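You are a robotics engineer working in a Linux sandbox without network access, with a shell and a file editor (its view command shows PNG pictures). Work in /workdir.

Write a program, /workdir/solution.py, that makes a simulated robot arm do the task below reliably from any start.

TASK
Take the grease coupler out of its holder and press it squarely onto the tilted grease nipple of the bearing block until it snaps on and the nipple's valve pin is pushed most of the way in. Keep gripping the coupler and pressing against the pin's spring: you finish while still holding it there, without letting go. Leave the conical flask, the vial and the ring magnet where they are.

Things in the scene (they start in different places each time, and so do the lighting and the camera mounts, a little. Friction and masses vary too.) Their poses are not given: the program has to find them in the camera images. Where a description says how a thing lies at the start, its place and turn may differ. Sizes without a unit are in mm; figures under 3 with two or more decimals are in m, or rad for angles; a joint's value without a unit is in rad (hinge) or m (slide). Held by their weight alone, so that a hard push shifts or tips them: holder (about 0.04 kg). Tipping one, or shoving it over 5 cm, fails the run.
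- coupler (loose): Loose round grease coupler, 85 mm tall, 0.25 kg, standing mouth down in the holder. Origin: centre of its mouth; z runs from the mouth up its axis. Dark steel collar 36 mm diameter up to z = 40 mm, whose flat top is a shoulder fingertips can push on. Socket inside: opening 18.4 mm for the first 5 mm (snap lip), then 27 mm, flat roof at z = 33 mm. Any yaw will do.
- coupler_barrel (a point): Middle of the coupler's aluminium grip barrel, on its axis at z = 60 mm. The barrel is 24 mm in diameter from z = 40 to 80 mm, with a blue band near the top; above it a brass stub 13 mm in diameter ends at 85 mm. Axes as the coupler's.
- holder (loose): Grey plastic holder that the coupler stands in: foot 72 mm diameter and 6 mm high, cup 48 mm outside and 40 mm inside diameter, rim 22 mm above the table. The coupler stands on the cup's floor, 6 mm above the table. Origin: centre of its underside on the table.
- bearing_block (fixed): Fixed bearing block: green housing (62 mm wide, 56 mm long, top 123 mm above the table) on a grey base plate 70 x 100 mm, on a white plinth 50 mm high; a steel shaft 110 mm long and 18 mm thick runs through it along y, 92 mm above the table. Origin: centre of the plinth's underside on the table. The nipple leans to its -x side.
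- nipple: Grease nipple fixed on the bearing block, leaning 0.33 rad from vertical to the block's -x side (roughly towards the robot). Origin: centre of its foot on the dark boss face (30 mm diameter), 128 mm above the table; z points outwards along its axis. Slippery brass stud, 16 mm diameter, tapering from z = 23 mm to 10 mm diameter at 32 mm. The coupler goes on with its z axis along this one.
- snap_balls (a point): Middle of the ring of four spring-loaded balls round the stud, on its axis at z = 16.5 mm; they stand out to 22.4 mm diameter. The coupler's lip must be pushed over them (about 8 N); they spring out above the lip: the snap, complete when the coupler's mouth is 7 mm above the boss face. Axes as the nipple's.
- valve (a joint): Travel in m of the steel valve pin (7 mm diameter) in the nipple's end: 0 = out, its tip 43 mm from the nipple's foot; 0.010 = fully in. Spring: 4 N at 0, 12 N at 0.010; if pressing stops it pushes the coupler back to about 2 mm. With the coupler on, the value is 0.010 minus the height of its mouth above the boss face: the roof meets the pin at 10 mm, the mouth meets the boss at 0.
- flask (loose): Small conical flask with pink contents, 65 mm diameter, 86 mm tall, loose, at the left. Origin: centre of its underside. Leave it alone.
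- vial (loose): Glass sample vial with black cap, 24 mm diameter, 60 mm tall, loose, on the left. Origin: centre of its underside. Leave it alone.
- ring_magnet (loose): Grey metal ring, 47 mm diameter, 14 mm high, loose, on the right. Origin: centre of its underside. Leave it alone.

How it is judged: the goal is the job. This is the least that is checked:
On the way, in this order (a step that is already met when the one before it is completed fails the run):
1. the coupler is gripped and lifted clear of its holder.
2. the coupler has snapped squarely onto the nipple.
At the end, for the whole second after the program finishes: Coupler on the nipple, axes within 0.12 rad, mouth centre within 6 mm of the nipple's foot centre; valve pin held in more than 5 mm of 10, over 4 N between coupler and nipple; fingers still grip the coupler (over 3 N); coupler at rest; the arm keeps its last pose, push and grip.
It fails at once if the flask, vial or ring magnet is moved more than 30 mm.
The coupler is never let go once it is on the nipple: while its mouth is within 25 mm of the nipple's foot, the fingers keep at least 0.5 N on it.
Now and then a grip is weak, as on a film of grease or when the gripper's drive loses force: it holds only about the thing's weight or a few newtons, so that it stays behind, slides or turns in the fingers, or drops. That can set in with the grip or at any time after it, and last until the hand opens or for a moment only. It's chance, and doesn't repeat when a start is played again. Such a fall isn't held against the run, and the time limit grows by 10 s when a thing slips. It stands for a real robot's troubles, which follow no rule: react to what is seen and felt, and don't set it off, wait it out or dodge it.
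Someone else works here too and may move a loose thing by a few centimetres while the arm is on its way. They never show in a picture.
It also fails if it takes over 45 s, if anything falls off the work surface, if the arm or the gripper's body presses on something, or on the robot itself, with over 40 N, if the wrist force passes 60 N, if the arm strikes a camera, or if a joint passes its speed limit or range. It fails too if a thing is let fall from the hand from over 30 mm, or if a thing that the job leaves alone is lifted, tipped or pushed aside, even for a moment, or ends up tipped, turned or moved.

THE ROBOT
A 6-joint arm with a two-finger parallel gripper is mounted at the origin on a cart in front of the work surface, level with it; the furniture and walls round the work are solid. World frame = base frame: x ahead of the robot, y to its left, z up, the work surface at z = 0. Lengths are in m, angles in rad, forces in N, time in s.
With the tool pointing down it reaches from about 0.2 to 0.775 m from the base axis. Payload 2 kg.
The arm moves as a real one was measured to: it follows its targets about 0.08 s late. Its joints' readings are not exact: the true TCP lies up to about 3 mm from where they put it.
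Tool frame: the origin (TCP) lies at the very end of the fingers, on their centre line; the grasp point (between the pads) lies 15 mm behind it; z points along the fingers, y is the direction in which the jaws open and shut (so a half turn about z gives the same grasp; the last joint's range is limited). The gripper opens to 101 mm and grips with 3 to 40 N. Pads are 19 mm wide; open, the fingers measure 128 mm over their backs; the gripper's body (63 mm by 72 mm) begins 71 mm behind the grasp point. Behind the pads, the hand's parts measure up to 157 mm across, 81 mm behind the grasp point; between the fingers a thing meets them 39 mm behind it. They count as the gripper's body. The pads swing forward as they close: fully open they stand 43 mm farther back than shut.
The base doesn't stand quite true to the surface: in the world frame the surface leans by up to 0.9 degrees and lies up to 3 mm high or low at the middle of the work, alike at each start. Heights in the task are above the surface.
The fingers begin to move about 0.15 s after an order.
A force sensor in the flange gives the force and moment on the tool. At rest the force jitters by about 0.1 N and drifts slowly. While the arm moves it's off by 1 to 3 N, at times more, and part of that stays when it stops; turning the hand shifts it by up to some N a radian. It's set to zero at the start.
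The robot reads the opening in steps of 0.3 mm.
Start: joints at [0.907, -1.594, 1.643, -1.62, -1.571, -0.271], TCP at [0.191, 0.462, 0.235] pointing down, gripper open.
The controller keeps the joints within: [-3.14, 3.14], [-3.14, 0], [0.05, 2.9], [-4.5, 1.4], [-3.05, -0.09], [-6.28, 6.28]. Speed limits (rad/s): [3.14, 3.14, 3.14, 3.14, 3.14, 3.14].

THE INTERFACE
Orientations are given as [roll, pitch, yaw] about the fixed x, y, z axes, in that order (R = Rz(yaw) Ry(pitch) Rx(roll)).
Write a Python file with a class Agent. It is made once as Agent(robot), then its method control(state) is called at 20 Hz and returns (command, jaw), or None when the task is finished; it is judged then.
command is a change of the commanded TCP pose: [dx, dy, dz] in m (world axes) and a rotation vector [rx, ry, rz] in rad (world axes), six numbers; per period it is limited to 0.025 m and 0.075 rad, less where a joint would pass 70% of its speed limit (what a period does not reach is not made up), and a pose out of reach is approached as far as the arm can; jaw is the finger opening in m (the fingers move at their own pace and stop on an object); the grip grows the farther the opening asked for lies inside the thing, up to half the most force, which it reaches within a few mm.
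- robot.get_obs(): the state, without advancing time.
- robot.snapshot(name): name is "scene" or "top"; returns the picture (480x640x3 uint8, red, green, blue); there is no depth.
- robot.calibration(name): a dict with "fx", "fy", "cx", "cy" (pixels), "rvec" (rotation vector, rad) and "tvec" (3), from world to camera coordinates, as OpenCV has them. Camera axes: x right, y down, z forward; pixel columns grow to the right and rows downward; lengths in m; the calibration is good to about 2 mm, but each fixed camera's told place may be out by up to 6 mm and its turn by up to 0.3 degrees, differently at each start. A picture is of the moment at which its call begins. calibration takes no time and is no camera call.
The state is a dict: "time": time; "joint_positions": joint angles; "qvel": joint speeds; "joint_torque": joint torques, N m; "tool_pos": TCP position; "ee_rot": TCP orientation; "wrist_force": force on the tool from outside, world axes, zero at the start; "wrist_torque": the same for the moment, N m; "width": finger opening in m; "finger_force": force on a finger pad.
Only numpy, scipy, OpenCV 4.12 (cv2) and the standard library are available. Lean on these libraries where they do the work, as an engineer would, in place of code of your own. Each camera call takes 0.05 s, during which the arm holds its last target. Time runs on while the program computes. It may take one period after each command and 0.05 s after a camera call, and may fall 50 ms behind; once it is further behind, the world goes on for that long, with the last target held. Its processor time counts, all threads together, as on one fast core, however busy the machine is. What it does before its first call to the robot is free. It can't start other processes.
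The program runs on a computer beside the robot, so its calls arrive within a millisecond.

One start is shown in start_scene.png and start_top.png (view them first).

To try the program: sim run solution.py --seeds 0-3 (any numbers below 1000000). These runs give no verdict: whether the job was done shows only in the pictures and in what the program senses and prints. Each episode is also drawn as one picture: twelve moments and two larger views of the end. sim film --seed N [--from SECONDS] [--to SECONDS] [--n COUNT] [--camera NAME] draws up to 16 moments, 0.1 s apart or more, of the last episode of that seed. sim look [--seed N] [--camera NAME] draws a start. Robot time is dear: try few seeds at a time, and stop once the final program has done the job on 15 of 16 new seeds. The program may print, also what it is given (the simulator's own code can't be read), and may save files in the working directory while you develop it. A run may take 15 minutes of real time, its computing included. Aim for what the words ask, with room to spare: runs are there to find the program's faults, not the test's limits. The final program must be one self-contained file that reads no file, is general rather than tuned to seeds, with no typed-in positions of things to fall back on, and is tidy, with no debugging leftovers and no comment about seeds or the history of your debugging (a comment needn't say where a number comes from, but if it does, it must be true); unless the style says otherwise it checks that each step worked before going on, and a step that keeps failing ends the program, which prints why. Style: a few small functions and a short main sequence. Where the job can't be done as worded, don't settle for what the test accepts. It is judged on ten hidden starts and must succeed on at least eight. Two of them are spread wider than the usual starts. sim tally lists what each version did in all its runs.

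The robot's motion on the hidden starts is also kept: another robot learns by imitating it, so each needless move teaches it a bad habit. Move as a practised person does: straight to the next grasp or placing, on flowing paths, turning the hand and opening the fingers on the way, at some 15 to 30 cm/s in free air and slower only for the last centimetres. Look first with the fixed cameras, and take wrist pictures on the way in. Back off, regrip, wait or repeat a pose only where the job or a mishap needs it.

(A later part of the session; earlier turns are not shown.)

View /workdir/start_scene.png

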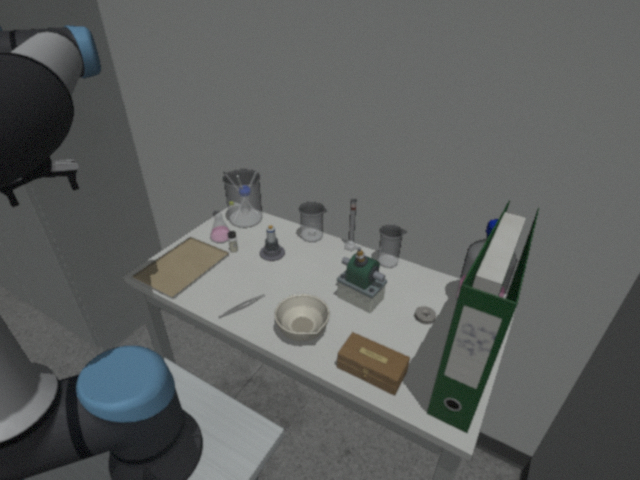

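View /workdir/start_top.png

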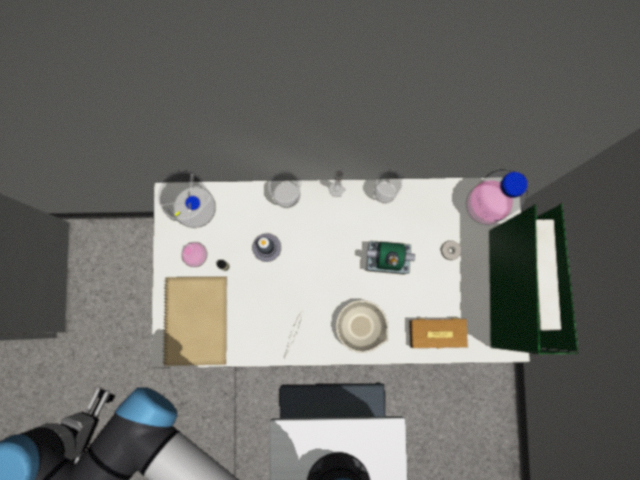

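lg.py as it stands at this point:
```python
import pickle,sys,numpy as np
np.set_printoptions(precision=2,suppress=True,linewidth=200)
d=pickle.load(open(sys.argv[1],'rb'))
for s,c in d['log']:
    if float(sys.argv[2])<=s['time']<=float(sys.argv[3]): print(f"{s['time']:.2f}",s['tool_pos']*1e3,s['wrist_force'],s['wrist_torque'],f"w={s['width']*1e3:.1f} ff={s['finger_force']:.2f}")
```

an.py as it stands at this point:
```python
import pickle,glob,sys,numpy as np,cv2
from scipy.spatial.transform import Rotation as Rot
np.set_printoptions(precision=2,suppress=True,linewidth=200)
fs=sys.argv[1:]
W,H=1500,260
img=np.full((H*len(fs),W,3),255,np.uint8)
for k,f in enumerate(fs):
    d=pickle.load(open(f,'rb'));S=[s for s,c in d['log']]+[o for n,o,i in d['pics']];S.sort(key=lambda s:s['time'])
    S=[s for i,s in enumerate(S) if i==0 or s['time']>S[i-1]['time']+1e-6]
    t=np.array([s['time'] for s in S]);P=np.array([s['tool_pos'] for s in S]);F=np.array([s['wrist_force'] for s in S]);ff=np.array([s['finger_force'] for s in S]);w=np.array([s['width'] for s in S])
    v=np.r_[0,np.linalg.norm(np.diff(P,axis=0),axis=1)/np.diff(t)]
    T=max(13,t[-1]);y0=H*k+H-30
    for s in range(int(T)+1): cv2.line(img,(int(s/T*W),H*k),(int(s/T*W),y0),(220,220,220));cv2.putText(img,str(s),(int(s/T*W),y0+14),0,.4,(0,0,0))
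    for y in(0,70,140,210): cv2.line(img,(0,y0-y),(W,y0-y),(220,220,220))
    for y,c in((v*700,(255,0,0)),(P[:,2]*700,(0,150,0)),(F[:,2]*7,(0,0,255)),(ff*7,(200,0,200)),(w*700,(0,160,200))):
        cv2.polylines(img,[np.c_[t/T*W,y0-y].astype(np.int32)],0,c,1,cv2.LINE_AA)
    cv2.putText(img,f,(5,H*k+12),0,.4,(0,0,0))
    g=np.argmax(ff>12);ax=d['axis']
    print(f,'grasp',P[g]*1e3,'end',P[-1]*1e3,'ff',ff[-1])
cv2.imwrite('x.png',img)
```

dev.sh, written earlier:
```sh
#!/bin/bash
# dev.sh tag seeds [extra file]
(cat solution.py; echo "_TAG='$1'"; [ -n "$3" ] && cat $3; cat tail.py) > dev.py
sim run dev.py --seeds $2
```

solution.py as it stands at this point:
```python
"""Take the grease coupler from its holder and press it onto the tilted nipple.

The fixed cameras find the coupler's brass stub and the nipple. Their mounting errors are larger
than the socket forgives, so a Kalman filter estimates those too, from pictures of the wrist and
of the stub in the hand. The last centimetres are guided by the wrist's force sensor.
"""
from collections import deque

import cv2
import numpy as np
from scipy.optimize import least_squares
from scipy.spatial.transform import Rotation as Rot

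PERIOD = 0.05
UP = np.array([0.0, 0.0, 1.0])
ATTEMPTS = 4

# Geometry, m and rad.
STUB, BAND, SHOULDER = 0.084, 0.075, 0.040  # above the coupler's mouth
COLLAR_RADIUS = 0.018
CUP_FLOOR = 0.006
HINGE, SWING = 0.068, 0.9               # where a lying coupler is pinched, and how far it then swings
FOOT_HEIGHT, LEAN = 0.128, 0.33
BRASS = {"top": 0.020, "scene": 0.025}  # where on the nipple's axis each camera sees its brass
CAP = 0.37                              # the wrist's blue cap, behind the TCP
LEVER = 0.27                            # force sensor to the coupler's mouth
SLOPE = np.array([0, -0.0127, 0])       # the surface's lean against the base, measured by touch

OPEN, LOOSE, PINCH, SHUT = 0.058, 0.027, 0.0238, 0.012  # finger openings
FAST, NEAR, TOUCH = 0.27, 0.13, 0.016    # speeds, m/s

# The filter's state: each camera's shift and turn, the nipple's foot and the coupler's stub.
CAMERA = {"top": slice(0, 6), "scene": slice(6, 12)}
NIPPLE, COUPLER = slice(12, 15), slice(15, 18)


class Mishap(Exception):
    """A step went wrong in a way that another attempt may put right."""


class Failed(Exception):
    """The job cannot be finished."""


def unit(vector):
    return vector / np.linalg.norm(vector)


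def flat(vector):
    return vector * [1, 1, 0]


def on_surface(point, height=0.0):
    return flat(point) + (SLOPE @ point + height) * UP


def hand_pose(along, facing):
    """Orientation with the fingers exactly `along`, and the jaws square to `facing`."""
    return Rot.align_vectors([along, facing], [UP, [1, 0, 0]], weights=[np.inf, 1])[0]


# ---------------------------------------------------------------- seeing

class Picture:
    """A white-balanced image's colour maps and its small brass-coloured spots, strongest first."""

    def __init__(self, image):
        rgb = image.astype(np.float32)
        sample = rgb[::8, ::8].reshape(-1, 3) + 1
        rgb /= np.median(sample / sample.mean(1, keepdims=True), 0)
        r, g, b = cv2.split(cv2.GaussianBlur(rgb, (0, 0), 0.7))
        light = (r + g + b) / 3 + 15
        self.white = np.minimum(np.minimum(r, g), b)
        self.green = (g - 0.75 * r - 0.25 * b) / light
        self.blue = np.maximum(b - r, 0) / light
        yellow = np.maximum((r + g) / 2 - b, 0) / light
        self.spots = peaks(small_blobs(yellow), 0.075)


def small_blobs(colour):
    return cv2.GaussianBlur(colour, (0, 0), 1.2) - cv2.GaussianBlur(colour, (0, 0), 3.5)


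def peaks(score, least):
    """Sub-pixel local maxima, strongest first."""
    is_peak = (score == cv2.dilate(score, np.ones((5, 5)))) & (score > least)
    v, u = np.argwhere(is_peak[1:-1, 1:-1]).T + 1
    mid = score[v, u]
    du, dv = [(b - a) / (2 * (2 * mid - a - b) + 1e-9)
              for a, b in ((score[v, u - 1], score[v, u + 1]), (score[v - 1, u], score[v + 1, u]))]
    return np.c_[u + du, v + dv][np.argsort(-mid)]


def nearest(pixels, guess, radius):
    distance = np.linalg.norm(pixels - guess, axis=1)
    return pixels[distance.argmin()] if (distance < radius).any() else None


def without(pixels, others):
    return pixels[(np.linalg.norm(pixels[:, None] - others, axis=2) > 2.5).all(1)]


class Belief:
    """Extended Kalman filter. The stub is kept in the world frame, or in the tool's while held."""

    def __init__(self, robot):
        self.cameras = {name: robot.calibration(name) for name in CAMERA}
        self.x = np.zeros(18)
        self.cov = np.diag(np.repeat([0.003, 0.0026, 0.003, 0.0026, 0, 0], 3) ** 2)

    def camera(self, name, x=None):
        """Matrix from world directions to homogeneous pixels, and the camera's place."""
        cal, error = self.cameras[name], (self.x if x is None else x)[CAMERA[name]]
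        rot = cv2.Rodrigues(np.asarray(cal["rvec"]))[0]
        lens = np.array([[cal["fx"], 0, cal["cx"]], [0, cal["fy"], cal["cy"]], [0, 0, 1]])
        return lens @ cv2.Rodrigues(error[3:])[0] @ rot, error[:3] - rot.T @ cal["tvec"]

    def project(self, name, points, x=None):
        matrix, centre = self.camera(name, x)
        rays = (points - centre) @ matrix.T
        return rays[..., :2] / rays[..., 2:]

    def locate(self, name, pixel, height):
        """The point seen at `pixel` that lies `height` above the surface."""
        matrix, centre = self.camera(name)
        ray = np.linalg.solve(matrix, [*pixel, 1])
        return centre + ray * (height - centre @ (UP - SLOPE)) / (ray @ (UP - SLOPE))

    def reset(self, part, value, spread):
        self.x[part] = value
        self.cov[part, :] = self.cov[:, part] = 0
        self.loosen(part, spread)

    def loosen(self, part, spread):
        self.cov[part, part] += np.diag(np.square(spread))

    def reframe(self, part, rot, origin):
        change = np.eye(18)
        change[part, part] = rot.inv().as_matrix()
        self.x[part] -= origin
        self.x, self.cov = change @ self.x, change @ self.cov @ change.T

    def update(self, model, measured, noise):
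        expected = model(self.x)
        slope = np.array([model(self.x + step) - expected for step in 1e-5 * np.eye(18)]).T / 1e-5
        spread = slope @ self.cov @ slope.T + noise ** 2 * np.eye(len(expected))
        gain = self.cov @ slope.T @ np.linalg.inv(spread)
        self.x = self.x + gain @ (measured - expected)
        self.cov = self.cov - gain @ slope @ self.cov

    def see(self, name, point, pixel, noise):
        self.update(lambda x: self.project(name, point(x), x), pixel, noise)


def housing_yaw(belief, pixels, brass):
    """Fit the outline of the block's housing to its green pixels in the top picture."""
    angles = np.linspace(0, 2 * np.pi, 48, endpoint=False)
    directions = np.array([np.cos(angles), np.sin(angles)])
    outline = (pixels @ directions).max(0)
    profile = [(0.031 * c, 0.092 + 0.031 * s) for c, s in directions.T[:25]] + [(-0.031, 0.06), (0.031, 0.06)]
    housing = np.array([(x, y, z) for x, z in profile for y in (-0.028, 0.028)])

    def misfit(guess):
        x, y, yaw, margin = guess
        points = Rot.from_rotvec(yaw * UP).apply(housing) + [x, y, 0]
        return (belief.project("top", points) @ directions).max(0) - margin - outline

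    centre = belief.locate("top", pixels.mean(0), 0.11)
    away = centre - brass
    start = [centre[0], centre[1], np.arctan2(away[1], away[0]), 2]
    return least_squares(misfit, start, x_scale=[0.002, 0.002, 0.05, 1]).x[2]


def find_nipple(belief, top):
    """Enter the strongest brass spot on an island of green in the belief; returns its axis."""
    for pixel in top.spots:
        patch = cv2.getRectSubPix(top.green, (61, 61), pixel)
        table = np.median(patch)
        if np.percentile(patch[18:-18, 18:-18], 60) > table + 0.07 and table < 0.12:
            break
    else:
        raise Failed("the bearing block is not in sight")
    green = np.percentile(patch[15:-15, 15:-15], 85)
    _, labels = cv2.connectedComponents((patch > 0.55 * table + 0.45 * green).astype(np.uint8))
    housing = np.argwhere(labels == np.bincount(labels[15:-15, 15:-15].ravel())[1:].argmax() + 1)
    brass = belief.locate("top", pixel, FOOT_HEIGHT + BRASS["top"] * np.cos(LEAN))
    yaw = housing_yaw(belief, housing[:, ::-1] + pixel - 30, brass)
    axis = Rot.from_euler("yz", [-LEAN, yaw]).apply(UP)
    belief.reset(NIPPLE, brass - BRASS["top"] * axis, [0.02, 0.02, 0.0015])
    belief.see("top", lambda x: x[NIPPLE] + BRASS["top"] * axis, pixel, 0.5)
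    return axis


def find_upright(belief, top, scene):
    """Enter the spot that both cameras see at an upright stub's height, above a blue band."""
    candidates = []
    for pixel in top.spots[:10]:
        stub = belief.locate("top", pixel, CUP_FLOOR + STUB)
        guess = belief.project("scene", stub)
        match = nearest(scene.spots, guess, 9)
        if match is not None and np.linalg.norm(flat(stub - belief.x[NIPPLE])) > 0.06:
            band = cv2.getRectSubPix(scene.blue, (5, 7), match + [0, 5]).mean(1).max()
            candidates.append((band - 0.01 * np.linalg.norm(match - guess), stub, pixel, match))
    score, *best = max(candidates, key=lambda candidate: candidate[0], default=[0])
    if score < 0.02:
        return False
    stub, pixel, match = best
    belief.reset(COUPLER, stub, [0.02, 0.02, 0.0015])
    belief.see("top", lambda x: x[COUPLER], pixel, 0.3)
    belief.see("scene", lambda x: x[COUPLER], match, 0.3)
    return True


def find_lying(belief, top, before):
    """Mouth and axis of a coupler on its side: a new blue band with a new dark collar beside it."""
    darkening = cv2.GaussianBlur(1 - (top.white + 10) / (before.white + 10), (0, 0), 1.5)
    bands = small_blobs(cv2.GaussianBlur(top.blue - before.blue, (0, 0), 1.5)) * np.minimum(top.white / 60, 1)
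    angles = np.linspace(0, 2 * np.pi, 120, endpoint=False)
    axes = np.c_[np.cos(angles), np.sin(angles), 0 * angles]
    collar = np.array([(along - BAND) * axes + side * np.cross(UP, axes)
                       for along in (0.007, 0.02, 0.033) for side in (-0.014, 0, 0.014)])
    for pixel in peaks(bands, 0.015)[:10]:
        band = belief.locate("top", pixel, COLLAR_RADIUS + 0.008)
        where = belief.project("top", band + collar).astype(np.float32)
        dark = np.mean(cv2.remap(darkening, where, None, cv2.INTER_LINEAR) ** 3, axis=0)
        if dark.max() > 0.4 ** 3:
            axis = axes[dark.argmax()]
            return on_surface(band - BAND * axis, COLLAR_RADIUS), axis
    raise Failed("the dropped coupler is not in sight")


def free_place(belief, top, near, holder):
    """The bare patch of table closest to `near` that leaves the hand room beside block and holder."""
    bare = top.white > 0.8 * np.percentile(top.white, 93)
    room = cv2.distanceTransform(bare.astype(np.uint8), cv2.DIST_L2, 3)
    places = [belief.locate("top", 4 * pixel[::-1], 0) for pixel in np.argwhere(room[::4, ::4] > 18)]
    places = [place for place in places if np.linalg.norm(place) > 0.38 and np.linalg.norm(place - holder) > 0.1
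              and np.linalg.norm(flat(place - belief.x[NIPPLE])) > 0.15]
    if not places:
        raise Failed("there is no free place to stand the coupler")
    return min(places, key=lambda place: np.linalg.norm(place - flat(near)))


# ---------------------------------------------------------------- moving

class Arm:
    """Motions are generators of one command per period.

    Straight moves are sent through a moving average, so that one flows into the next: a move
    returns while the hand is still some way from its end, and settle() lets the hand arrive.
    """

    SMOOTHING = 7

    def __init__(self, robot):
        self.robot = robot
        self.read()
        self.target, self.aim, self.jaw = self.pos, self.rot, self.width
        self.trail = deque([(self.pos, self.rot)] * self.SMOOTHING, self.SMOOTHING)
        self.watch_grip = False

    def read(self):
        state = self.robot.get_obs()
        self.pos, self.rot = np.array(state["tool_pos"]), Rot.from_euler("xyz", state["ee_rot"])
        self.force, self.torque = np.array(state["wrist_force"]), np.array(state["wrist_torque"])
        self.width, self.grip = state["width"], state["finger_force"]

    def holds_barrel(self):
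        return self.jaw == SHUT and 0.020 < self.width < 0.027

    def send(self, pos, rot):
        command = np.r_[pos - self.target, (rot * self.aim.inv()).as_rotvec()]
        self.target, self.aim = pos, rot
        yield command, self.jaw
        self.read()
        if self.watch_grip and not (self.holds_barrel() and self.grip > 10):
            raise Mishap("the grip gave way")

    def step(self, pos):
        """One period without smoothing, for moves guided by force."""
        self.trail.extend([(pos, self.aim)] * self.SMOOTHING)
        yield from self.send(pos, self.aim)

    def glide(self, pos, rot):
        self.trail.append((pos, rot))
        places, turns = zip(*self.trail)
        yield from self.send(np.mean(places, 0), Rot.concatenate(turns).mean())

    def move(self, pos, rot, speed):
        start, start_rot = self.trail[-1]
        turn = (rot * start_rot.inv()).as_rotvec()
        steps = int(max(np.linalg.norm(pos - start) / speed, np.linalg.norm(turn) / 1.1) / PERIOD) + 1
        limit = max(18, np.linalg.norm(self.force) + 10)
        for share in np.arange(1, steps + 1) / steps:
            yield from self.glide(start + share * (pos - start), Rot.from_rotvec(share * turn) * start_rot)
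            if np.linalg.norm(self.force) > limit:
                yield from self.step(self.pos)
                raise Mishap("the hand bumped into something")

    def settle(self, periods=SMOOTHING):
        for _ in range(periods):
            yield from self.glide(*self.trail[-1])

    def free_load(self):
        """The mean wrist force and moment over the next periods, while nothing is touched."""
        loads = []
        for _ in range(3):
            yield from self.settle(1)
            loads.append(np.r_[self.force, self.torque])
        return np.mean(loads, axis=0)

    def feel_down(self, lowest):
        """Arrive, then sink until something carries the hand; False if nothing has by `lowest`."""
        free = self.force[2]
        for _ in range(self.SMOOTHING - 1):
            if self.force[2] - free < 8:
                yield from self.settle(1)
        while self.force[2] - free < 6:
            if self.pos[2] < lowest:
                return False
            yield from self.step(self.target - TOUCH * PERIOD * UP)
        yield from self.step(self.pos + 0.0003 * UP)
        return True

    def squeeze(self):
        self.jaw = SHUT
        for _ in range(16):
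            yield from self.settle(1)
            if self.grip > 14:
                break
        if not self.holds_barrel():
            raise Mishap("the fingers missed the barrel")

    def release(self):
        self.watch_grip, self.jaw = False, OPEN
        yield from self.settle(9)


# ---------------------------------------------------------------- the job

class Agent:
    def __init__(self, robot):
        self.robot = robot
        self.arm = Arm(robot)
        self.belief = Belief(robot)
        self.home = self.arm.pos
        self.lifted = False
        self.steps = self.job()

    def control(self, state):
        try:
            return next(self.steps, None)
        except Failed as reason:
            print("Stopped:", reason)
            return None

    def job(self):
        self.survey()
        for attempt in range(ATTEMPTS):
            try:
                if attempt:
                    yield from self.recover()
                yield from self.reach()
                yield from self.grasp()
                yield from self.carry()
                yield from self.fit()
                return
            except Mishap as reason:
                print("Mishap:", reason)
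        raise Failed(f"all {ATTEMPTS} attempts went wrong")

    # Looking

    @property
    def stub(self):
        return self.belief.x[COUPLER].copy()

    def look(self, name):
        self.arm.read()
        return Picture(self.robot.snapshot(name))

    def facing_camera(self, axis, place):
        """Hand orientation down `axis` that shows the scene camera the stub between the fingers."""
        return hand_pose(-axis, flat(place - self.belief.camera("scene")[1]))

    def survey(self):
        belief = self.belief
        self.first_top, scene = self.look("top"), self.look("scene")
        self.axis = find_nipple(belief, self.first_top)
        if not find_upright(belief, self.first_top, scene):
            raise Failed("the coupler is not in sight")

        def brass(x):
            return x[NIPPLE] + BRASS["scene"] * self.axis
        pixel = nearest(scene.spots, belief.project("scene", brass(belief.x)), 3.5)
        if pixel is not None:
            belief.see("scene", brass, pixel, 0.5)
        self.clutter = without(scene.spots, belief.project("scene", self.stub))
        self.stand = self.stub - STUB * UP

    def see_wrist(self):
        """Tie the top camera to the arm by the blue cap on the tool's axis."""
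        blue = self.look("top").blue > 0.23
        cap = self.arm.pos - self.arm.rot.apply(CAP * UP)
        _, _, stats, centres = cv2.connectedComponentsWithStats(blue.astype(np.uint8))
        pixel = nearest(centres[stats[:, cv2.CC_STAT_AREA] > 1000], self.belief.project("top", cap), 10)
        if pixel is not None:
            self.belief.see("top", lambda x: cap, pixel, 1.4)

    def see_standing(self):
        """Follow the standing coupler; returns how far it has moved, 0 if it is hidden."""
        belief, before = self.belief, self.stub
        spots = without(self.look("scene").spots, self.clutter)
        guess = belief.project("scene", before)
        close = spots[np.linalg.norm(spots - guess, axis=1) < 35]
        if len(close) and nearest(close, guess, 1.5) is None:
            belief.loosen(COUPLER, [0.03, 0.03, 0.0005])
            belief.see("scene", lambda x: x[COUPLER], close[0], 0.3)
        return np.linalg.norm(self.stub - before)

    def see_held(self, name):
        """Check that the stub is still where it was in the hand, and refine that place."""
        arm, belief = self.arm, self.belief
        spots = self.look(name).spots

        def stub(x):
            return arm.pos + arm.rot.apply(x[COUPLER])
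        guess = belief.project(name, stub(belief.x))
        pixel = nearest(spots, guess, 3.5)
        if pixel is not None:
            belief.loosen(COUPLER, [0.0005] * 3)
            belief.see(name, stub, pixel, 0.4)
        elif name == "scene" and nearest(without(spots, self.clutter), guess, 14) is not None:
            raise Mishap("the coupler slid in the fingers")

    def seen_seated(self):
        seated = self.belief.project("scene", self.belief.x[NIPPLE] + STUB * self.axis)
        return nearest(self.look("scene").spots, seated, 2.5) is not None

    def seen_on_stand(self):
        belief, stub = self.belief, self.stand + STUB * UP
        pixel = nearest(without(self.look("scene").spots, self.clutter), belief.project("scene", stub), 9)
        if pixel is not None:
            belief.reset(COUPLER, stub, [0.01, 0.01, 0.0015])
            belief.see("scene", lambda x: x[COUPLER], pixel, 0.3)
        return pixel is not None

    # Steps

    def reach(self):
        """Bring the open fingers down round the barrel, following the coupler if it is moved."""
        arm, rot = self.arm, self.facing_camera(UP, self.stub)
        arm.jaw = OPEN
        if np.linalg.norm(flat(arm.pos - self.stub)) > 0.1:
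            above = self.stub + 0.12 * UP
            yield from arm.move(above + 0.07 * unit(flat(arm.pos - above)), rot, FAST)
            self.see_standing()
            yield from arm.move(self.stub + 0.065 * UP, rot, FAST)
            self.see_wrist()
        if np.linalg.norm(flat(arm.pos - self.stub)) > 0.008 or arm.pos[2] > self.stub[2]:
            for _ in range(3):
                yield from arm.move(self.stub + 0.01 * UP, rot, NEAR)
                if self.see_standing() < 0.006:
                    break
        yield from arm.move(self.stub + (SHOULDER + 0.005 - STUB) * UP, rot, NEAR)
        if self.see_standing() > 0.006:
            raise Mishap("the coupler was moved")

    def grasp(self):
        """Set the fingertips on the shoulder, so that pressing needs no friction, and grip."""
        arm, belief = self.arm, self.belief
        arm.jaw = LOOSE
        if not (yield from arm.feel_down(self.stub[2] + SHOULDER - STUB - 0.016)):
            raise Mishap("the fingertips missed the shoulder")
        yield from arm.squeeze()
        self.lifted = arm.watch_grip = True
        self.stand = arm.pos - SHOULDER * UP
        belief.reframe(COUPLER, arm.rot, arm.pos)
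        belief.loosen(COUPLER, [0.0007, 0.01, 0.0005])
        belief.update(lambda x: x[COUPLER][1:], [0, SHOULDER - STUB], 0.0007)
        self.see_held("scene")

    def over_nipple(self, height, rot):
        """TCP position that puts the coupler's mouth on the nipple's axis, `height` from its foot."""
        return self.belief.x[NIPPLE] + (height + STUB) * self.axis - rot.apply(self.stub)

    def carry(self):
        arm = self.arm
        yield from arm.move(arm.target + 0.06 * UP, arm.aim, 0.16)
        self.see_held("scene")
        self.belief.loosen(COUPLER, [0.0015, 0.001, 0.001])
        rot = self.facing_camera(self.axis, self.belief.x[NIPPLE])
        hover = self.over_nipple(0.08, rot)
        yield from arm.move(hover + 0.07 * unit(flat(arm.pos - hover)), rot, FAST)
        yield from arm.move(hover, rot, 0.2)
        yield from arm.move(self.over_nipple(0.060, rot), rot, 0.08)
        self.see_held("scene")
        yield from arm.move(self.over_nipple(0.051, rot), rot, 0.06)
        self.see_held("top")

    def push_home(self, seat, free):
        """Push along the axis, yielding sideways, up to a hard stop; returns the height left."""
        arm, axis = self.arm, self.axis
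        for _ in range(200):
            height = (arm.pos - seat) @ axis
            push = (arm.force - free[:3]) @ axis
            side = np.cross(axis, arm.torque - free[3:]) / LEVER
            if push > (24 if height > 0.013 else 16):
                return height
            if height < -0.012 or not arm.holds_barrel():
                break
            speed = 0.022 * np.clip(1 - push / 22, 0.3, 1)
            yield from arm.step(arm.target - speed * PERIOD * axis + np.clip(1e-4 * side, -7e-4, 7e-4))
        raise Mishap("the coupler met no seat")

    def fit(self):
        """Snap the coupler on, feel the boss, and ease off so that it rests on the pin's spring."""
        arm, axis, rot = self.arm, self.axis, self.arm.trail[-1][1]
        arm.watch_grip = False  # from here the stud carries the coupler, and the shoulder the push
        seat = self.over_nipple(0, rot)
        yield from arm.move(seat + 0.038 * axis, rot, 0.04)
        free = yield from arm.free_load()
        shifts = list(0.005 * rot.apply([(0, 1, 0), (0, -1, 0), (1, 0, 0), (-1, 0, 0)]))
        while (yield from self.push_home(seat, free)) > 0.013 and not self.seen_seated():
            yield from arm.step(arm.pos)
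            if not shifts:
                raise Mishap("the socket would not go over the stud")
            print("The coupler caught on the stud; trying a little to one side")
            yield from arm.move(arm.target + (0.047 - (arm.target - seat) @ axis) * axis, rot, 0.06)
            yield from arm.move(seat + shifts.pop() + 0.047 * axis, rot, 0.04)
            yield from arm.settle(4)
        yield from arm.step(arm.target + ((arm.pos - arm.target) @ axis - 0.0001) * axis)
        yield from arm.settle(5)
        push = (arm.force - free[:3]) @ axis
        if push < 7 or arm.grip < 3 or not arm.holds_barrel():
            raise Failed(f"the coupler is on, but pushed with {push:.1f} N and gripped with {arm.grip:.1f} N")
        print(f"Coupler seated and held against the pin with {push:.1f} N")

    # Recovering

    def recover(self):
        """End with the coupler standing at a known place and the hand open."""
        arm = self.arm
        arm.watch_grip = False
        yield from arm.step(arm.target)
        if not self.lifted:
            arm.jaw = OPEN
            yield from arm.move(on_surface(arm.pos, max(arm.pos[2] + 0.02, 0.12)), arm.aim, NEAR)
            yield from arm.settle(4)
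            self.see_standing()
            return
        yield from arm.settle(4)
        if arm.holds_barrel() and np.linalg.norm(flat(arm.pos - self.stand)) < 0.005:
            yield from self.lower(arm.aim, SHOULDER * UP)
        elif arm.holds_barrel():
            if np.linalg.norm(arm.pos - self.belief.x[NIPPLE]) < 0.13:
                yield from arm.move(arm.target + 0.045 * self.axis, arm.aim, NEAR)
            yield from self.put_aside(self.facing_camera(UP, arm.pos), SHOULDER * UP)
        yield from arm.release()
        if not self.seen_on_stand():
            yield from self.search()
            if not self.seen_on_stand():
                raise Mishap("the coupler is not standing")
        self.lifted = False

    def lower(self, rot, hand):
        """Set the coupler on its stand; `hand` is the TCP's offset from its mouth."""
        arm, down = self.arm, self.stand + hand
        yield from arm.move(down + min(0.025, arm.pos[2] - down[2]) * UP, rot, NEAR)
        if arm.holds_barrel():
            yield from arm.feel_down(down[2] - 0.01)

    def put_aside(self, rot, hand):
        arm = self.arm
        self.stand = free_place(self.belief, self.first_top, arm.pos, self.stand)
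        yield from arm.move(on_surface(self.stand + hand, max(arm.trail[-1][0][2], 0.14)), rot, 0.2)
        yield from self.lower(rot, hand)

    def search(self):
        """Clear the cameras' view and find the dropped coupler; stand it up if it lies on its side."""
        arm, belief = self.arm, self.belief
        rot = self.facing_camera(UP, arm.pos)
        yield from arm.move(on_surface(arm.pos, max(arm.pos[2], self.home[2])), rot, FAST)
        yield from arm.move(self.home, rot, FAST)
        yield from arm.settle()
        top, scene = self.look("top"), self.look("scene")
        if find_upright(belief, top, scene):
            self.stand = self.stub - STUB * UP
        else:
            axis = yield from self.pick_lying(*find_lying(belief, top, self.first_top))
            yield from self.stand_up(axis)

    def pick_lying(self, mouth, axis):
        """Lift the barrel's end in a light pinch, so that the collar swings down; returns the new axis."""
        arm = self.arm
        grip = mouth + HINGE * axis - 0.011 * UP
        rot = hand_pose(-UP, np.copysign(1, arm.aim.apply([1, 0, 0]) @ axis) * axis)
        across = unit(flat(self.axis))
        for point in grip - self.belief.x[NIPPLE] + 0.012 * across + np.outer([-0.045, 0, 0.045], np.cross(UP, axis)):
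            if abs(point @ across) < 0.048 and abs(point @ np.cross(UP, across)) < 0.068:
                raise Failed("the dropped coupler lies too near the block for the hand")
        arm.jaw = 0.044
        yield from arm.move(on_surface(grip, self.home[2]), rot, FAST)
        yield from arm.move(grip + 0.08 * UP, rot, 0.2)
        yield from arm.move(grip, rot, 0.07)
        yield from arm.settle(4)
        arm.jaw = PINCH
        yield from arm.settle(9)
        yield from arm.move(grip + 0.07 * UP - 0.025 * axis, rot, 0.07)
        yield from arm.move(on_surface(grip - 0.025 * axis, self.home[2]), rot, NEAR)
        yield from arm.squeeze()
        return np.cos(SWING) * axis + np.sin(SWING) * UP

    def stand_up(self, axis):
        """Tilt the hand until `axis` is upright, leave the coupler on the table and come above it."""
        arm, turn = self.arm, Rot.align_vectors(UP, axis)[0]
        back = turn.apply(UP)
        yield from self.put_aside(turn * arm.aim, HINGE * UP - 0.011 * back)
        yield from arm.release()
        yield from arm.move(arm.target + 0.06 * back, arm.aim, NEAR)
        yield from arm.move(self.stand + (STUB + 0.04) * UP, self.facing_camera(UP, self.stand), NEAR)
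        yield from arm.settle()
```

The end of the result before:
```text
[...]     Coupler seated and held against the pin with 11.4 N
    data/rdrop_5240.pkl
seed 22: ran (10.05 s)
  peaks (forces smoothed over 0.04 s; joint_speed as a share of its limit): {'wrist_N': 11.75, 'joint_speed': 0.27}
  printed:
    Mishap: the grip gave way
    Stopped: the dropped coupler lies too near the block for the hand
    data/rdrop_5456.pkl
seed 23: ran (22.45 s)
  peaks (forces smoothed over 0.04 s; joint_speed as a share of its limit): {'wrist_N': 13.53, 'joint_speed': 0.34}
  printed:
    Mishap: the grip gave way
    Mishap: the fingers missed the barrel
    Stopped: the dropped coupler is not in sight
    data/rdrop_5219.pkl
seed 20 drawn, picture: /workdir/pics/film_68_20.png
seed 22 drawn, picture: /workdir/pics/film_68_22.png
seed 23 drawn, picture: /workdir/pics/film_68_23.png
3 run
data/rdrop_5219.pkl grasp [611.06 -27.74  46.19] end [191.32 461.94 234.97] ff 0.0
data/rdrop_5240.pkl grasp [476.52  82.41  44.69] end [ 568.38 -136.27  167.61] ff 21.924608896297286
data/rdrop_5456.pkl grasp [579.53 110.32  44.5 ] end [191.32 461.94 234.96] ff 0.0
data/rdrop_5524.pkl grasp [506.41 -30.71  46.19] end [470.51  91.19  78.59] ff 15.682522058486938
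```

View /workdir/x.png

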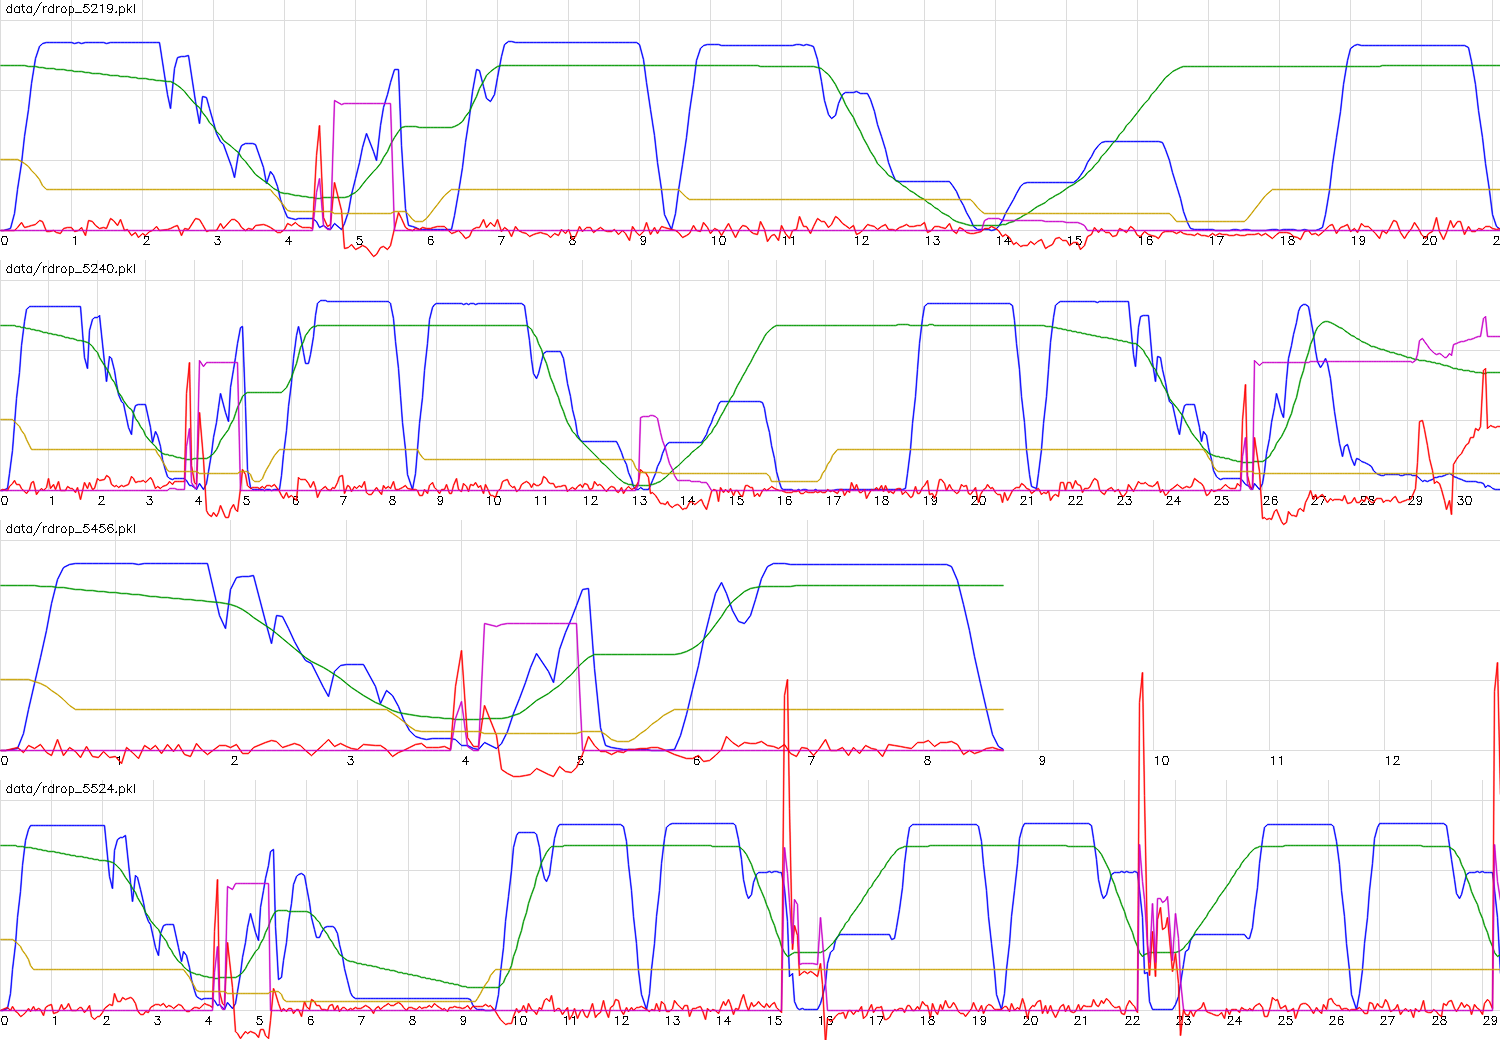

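```bash
cd /workdir; python3 - <<'E'
s=open('solution.py').read()
def rep(a,b):
    global s
    assert s.count(a)>=1,a
    s=s.replace(a,b)
rep('''        yield from arm.move(grip + 0.07 * UP - 0.025 * axis, rot, 0.07)
        yield from arm.move(on_surface(grip - 0.025 * axis, self.home[2]), rot, NEAR)
        yield from arm.squeeze()
        return np.cos(SWING) * axis + np.sin(SWING) * UP
''','''        swing, lever = Rot.from_rotvec(SWING * np.cross(axis, UP)), HINGE * axis + COLLAR_RADIUS * UP
        yield from arm.move(grip - lever + swing.apply(lever), rot, 0.06)
        yield from arm.settle(3)
        yield from arm.squeeze()
        yield from arm.move(on_surface(arm.target, self.home[2]), rot, 0.2)
        return swing.apply(axis)
''')
rep("0.068, 0.9               # where a lying coupler is pinched, and how far it then swings","0.066, 0.85              # where a lying coupler is pinched, and how far it is raised")
rep('"""Lift the barrel\'s end in a light pinch, so that the collar swings down; returns the new axis."""','"""Raise the barrel\'s end with a light pinch as hinge, then grip and lift; returns the new axis."""')
rep("< 0.048 and","< 0.042 and");rep("< 0.068:","< 0.058:")
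open('solution.py','w').write(s)
E
./dev.sh drop 20,22,23 i_drop.py
```

```text
seed 20: ran (30.15 s)
  peaks (forces smoothed over 0.04 s; joint_speed as a share of its limit): {'wrist_N': 19.67, 'joint_speed': 0.41}
  printed:
    Mishap: the grip gave way
    t 28.45 seat err [ 2.23 -0.3  -0.42] held [  3.54   0.91 -43.11] stand [545.36  29.42  -0.61] grip 25.0
    Coupler seated and held against the pin with 11.6 N
    data/rdrop_5240.pkl
seed 22: ran (29.2 s)
  peaks (forces smoothed over 0.04 s; joint_speed as a share of its limit): {'wrist_N': 24.24, 'joint_speed': 0.3}
  printed:
    Mishap: the grip gave way
    t 27.50 seat err [ 0.23  0.07 -2.07] held [ -1.3    0.17 -45.42] stand [486.14  66.28  -1.03] grip 24.4
    Coupler seated and held against the pin with 11.2 N
    data/rdrop_5456.pkl
seed 23: ran (26.25 s)
  peaks (forces smoothed over 0.04 s; joint_speed as a share of its limit): {'wrist_N': 44.41, 'joint_speed': 0.32}
  printed:
    Mishap: the grip gave way
    Mishap: the hand bumped into something
    Mishap: the hand bumped into something
    Mishap: the hand bumped into something
    Stopped: all 4 attempts went wrong
    data/rdrop_5219.pkl
seed 20 drawn, picture: /workdir/pics/film_71_20.png
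seed 22 drawn, picture: /workdir/pics/film_71_22.png
seed 23 drawn, picture: /workdir/pics/film_71_23.png
3 run
```

```bash
cd /workdir; python3 lg.py data/rdrop_5219.pkl 14 26 | awk 'NR%4==0'
```

View /workdir/pics/film_71_23.png

```text
14.15 [586.62 108.96   7.91] [-0.28  2.25 -0.33] [ 0.15 -0.07 -0.05] w=23.9 ff=1.31
14.35 [585.42 103.67  14.32] [-0.76  1.27 -2.32] [ 0.07 -0.02 -0.04] w=23.9 ff=1.33
14.55 [583.91  96.29  23.45] [-0.19  1.28 -1.85] [ 0.03 -0.03 -0.05] w=23.9 ff=1.33
14.75 [582.34  89.58  32.42] [  6.83  14.36 -18.33] [ 4.2  -2.77 -0.32] w=23.9 ff=10.74
14.95 [582.41  90.1   32.6 ] [0.28 4.6  2.05] [ 1.05  0.01 -0.11] w=23.9 ff=2.91
15.15 [582.43  90.09  32.58] [0.18 4.75 1.78] [ 1.11  0.08 -0.13] w=23.9 ff=2.93
15.35 [584.34  89.86  32.63] [ 27.6    3.79 -19.97] [ 1.07 -8.54 -0.04] w=34.1 ff=5.49
15.60 [584.42  89.81  32.64] [ 30.14   3.25 -22.74] [ 0.86 -9.45  0.02] w=34.4 ff=6.02
15.80 [587.88  88.56  35.49] [32.13 -6.53 -4.23] [-1.73 -9.33  0.35] w=40.3 ff=4.62
16.00 [588.25  88.43  35.31] [31.56 -6.52 -4.71] [-1.7  -9.17  0.36] w=40.9 ff=5.01
16.20 [588.25  88.44  35.31] [31.67 -6.52 -4.84] [-1.69 -9.19  0.36] w=40.9 ff=5.02
16.40 [588.24  88.44  35.31] [31.66 -6.93 -4.84] [-1.71 -9.18  0.35] w=40.9 ff=5.02
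16.65 [587.91  88.17  44.37] [13.77 -4.86  4.65] [-1.49 -3.5   0.12] w=50.0 ff=0.00
16.85 [585.27  89.33  80.23] [ 0.72  0.65 -1.08] [-0.03 -0.01 -0.01] w=57.9 ff=0.00
17.05 [586.55  89.05 133.64] [-0.25 -1.56 -0.03] [0.01 0.   0.05] w=57.9 ff=0.00
17.25 [587.47  88.89 186.97] [ 0.13 -1.6  -0.88] [-0.06 -0.08  0.03] w=57.9 ff=0.00
17.45 [577.01  99.07 224.95] [ 1.   -4.54  0.84] [-0.09 -0.12  0.05] w=57.9 ff=0.00
17.65 [544.87 129.45 233.99] [-0.02 -2.55  0.53] [-0.01 -0.01  0.08] w=57.9 ff=0.00
17.85 [506.07 165.95 234.16] [-0.86 -2.82 -0.42] [ 0.   -0.01  0.06] w=57.9 ff=0.00
18.05 [467.35 202.4  234.26] [ 1.54 -2.89 -0.12] [0.02 0.02 0.05] w=57.9 ff=0.00
18.25 [428.63 238.83 234.36] [-0.08 -3.41 -0.92] [0.01 0.   0.06] w=57.9 ff=0.00
18.45 [389.93 275.28 234.46] [-1.29 -2.33 -0.4 ] [-0.01 -0.01  0.07] w=57.9 ff=0.00
18.65 [351.25 311.72 234.62] [ 0.5  -3.2   0.58] [-0.    0.02  0.04] w=57.9 ff=0.00
18.85 [312.51 348.13 234.67] [-0.14 -3.19  0.34] [ 0.01 -0.01  0.04] w=57.9 ff=0.00
19.05 [273.81 384.56 234.77] [-0.33 -2.79  0.21] [0.02 0.   0.03] w=57.9 ff=0.00
19.25 [235.1  420.98 234.91] [ 1.56 -2.42  0.49] [ 0.   -0.    0.02] w=57.9 ff=0.00
19.45 [202.78 451.22 234.97] [-0.72 -2.08 -0.02] [0.1  0.1  0.06] w=57.9 ff=0.00
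19.75 [191.48 461.82 234.96] [-0.08 -2.31 -0.41] [0.07 0.03 0.03] w=57.9 ff=0.00
19.95 [202.83 451.35 234.92] [-0.08 -1.29  0.01] [0.12 0.1  0.02] w=46.6 ff=0.00
20.15 [235.48 421.43 234.85] [-1.43 -0.51 -0.29] [ 0.01 -0.    0.03] w=44.0 ff=0.00
20.35 [274.69 385.36 234.75] [-0.13 -2.93 -0.38] [ 0.01 -0.01  0.05] w=44.0 ff=0.00
20.55 [313.86 349.27 234.62] [-0.19 -1.55  1.23] [ 0.02 -0.    0.04] w=44.0 ff=0.00
20.75 [353.03 313.18 234.43] [ 0.66  0.25 -0.31] [ 0.   -0.01 -0.02] w=44.0 ff=0.00
20.95 [392.19 277.08 234.36] [ 0.32 -0.18  1.01] [-0.01  0.02 -0.01] w=44.0 ff=0.00
21.15 [431.35 240.98 234.25] [-1.08  0.43 -0.48] [-0.01  0.01 -0.02] w=44.0 ff=0.00
21.35 [470.52 204.88 234.13] [-0.13 -1.34 -0.1 ] [ 0.01  0.02 -0.02] w=44.0 ff=0.00
21.55 [509.69 168.77 234.01] [-0.26 -0.05 -1.1 ] [-0.02 -0.01 -0.02] w=44.0 ff=0.00
21.75 [548.79 132.75 233.8 ] [-0.01  0.09 -0.29] [-0.08 -0.08 -0.02] w=44.0 ff=0.00
21.95 [576.71 106.92 222.24] [-0.2  -0.2   0.65] [-0.12 -0.11 -0.07] w=44.0 ff=0.00
22.15 [583.26 100.85 189.54] [-1.43  1.6   1.27] [-0.01  0.02 -0.02] w=44.0 ff=0.00
22.35 [583.21 100.91 150.29] [0.46 1.76 0.59] [-0.01  0.   -0.03] w=44.0 ff=0.00
22.55 [583.12 100.92 111.68] [-1.64  1.59  0.03] [-0.01  0.01 -0.05] w=44.0 ff=0.00
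22.75 [583.   100.93  83.23] [-0.83  2.22 -0.23] [-0.01  0.01 -0.04] w=44.0 ff=0.00
22.95 [583.1  100.92  67.39] [-0.31  2.06  0.36] [ 0.01  0.01 -0.05] w=44.0 ff=0.00
23.15 [583.13 100.92  53.51] [0.27 0.81 0.45] [-0.01  0.03 -0.03] w=44.0 ff=0.00
23.35 [583.19 101.06  39.65] [0.54 1.87 0.89] [ 0.26 -0.08 -0.09] w=44.0 ff=0.00
23.55 [583.13 100.94  25.69] [-0.92  1.04  0.23] [-0.01  0.02 -0.02] w=44.0 ff=0.00
23.75 [583.05 100.93  12.82] [-0.12  1.14 -0.23] [-0.03  0.01 -0.04] w=44.0 ff=0.00
23.95 [583.03 100.92   6.83] [-0.69  0.61  0.32] [ 0.    0.02 -0.02] w=44.0 ff=0.00
24.15 [583.17 100.93   6.57] [-0.2   0.9   1.22] [ 0.03  0.01 -0.03] w=24.1 ff=3.48
24.35 [583.04 100.79   6.76] [-0.27  1.59  0.13] [ 0.17  0.02 -0.03] w=24.1 ff=3.73
24.55 [582.51  97.61  10.62] [0.22 1.99 0.11] [ 0.15 -0.05 -0.05] w=23.9 ff=1.96
24.75 [581.38  90.85  18.95] [  2.48   9.56 -10.74] [ 2.57 -1.26 -0.26] w=23.9 ff=6.78
```

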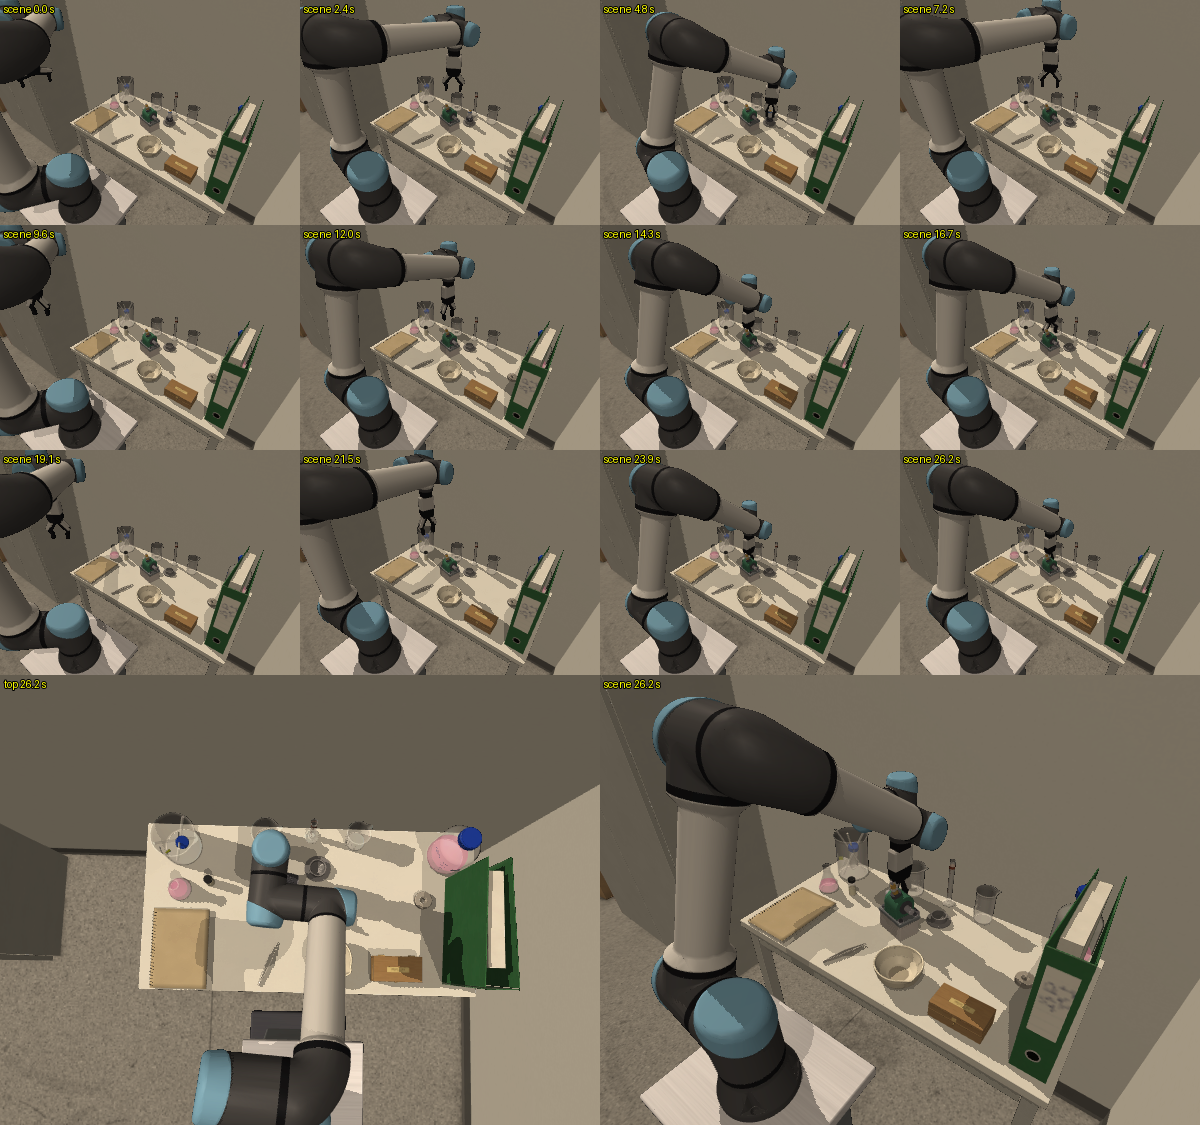

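```bash
cd /workdir; python3 - <<'E'
s=open('solution.py').read()
def rep(a,b):
    global s
    assert s.count(a)>=1,a
    s=s.replace(a,b)
rep("grip - lever + swing.apply(lever), rot, 0.06)","grip + (swing.apply(lever) - lever) * UP, rot, 0.06)")
open('solution.py','w').write(s)
E
(cat probe.py inj_head.py; cat <<'E'
    def fault(s, st, jaw):
        if s.lifted and s.t0 is None and (st['tool_pos'] - s.belief.x[12:15]) @ s.axis < .092 and np.linalg.norm(st['tool_pos'] - s.belief.x[12:15]) < .1: s.t0 = st['time']
        if s.t0 and st['time'] < s.t0 + .25: return .0242
        return jaw
E
) > i_late.py
./dev.sh drop 23,24 i_drop.py; ./dev.sh late 103 i_late.py; python3 an.py data/rlate*
```

View /workdir/x.png

```text
seed 23: ran (29.75 s)
  peaks (forces smoothed over 0.04 s; joint_speed as a share of its limit): {'wrist_N': 23.87, 'joint_speed': 0.5}
  printed:
    Mishap: the grip gave way
    t 28.05 seat err [ 1.47 -0.73 -0.67] held [ -1.02  -0.12 -43.82] stand [462.85 185.34  -2.41] grip 24.5
    Coupler seated and held against the pin with 10.5 N
    data/rdrop_5219.pkl
seed 24: ran (10.25 s)
  peaks (forces smoothed over 0.04 s; joint_speed as a share of its limit): {'wrist_N': 16.69, 'joint_speed': 0.3}
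  printed:
    Mishap: the grip gave way
    Stopped: the dropped coupler lies too near the block for the hand
    data/rdrop_5108.pkl
seed 23 drawn, picture: /workdir/pics/film_73_23.png
seed 24 drawn, picture: /workdir/pics/film_73_24.png
2 run
seed 103: ran (13.45 s)
  peaks (forces smoothed over 0.04 s; joint_speed as a share of its limit): {'wrist_N': 14.8, 'joint_speed': 0.27}
  printed:
    Mishap: the coupler met no seat
    Stopped: the dropped coupler is not in sight
    data/rlate_5454.pkl
seed 103 drawn, picture: /workdir/pics/film_74_103.png
1 run
data/rlate_5454.pkl grasp [504.57  82.2   44.75] end [191.33 461.93 234.93] ff 0.0
```

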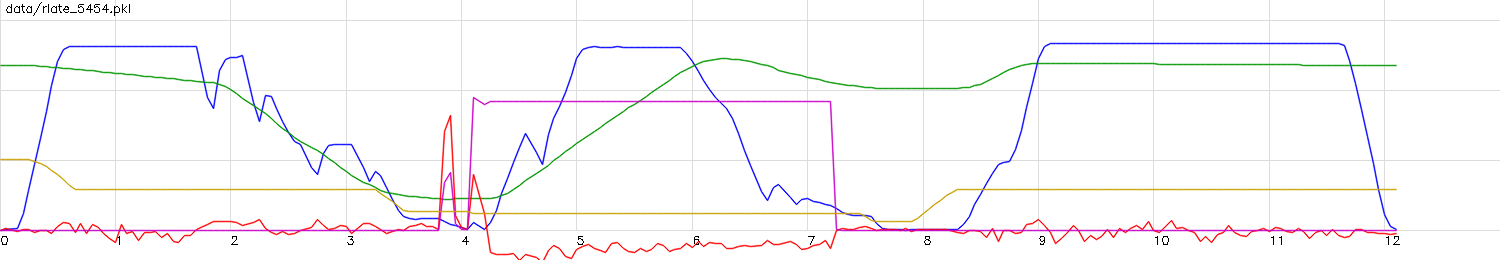

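View /workdir/pics/film_74_103.png

```bash
cd /workdir; python3 lg.py data/rlate_5454.pkl 6.9 7.8
```

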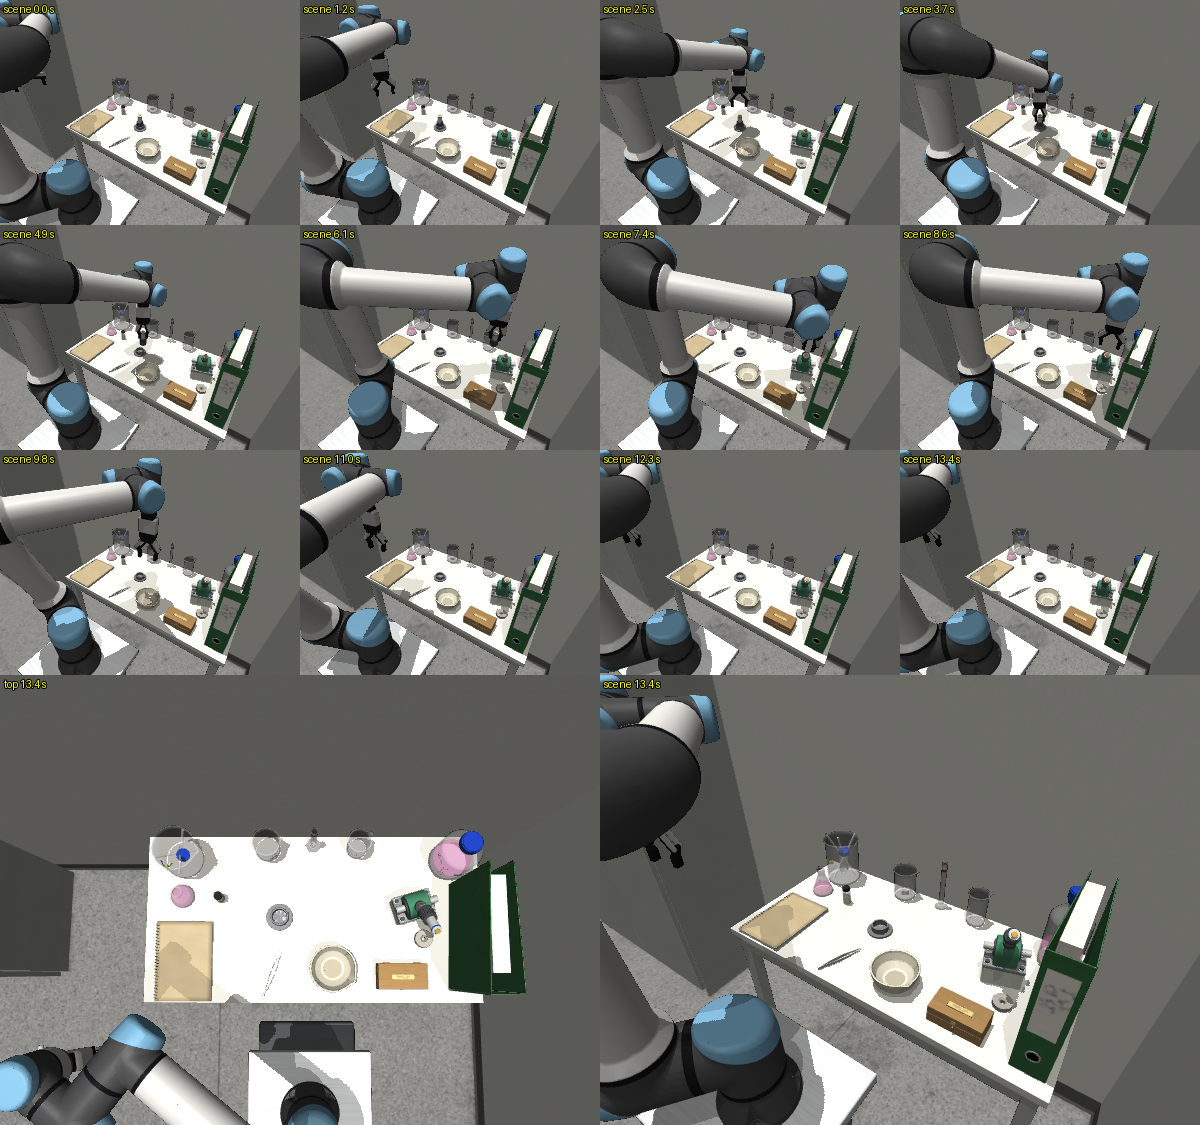

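```text
6.90 [ 486.54 -279.6   222.41] [-1.22 -1.71 -2.08] [-0.31  0.83 -0.1 ] w=23.3 ff=18.39
6.95 [ 487.16 -279.38  220.3 ] [-1.02 -1.38 -2.79] [-0.31  0.84 -0.1 ] w=23.3 ff=18.38
7.00 [ 487.71 -279.12  218.17] [-0.83 -1.64 -2.63] [-0.3   0.84 -0.08] w=23.3 ff=18.38
7.05 [ 488.24 -278.91  216.19] [-1.16 -1.41 -2.2 ] [-0.33  0.84 -0.1 ] w=23.3 ff=18.38
7.10 [ 488.75 -278.74  214.31] [-1.39 -1.05 -2.07] [-0.3   0.83 -0.08] w=23.3 ff=18.38
7.15 [ 489.25 -278.61  212.55] [-1.3  -1.52 -1.53] [-0.32  0.82 -0.09] w=23.3 ff=18.38
7.20 [ 489.71 -278.49  210.83] [-1.15 -1.58 -2.64] [-0.3   0.82 -0.08] w=23.3 ff=18.38
7.25 [ 490.2  -278.43  209.37] [-0.86 -1.57 -0.06] [-0.21  0.58 -0.08] w=24.1 ff=0.00
7.30 [ 490.6  -278.38  208.16] [-1.09 -1.19  0.22] [-0.22  0.58 -0.07] w=24.1 ff=0.00
7.35 [ 490.92 -278.31  207.07] [-0.78 -1.95  0.05] [-0.23  0.59 -0.07] w=24.1 ff=0.00
7.40 [ 491.25 -278.24  206.09] [-0.89 -1.09  0.09] [-0.23  0.57 -0.07] w=24.1 ff=0.00
7.45 [ 491.6  -278.15  205.11] [-0.94 -1.28  0.34] [-0.22  0.58 -0.07] w=24.1 ff=0.00
7.50 [ 491.96 -278.05  204.12] [-1.28 -1.4   0.49] [-0.23  0.58 -0.07] w=19.0 ff=0.00
7.55 [ 492.27 -277.94  203.2 ] [-1.14 -1.34  0.19] [-0.23  0.57 -0.07] w=13.1 ff=0.00
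7.60 [ 492.41 -277.85  202.72] [-1.22 -1.67 -0.08] [-0.21  0.58 -0.08] w=11.9 ff=0.00
7.65 [ 492.47 -277.86  202.63] [-0.84 -1.6   0.1 ] [-0.22  0.59 -0.09] w=11.9 ff=0.00
7.70 [ 492.49 -277.88  202.62] [-1.07 -1.78  0.06] [-0.2   0.59 -0.07] w=11.9 ff=0.00
7.75 [ 492.49 -277.89  202.64] [-1.08 -1.38  0.07] [-0.21  0.58 -0.08] w=11.9 ff=0.00
7.80 [ 492.49 -277.89  202.64] [-0.98 -1.33 -0.02] [-0.21  0.57 -0.08] w=11.9 ff=0.00
```

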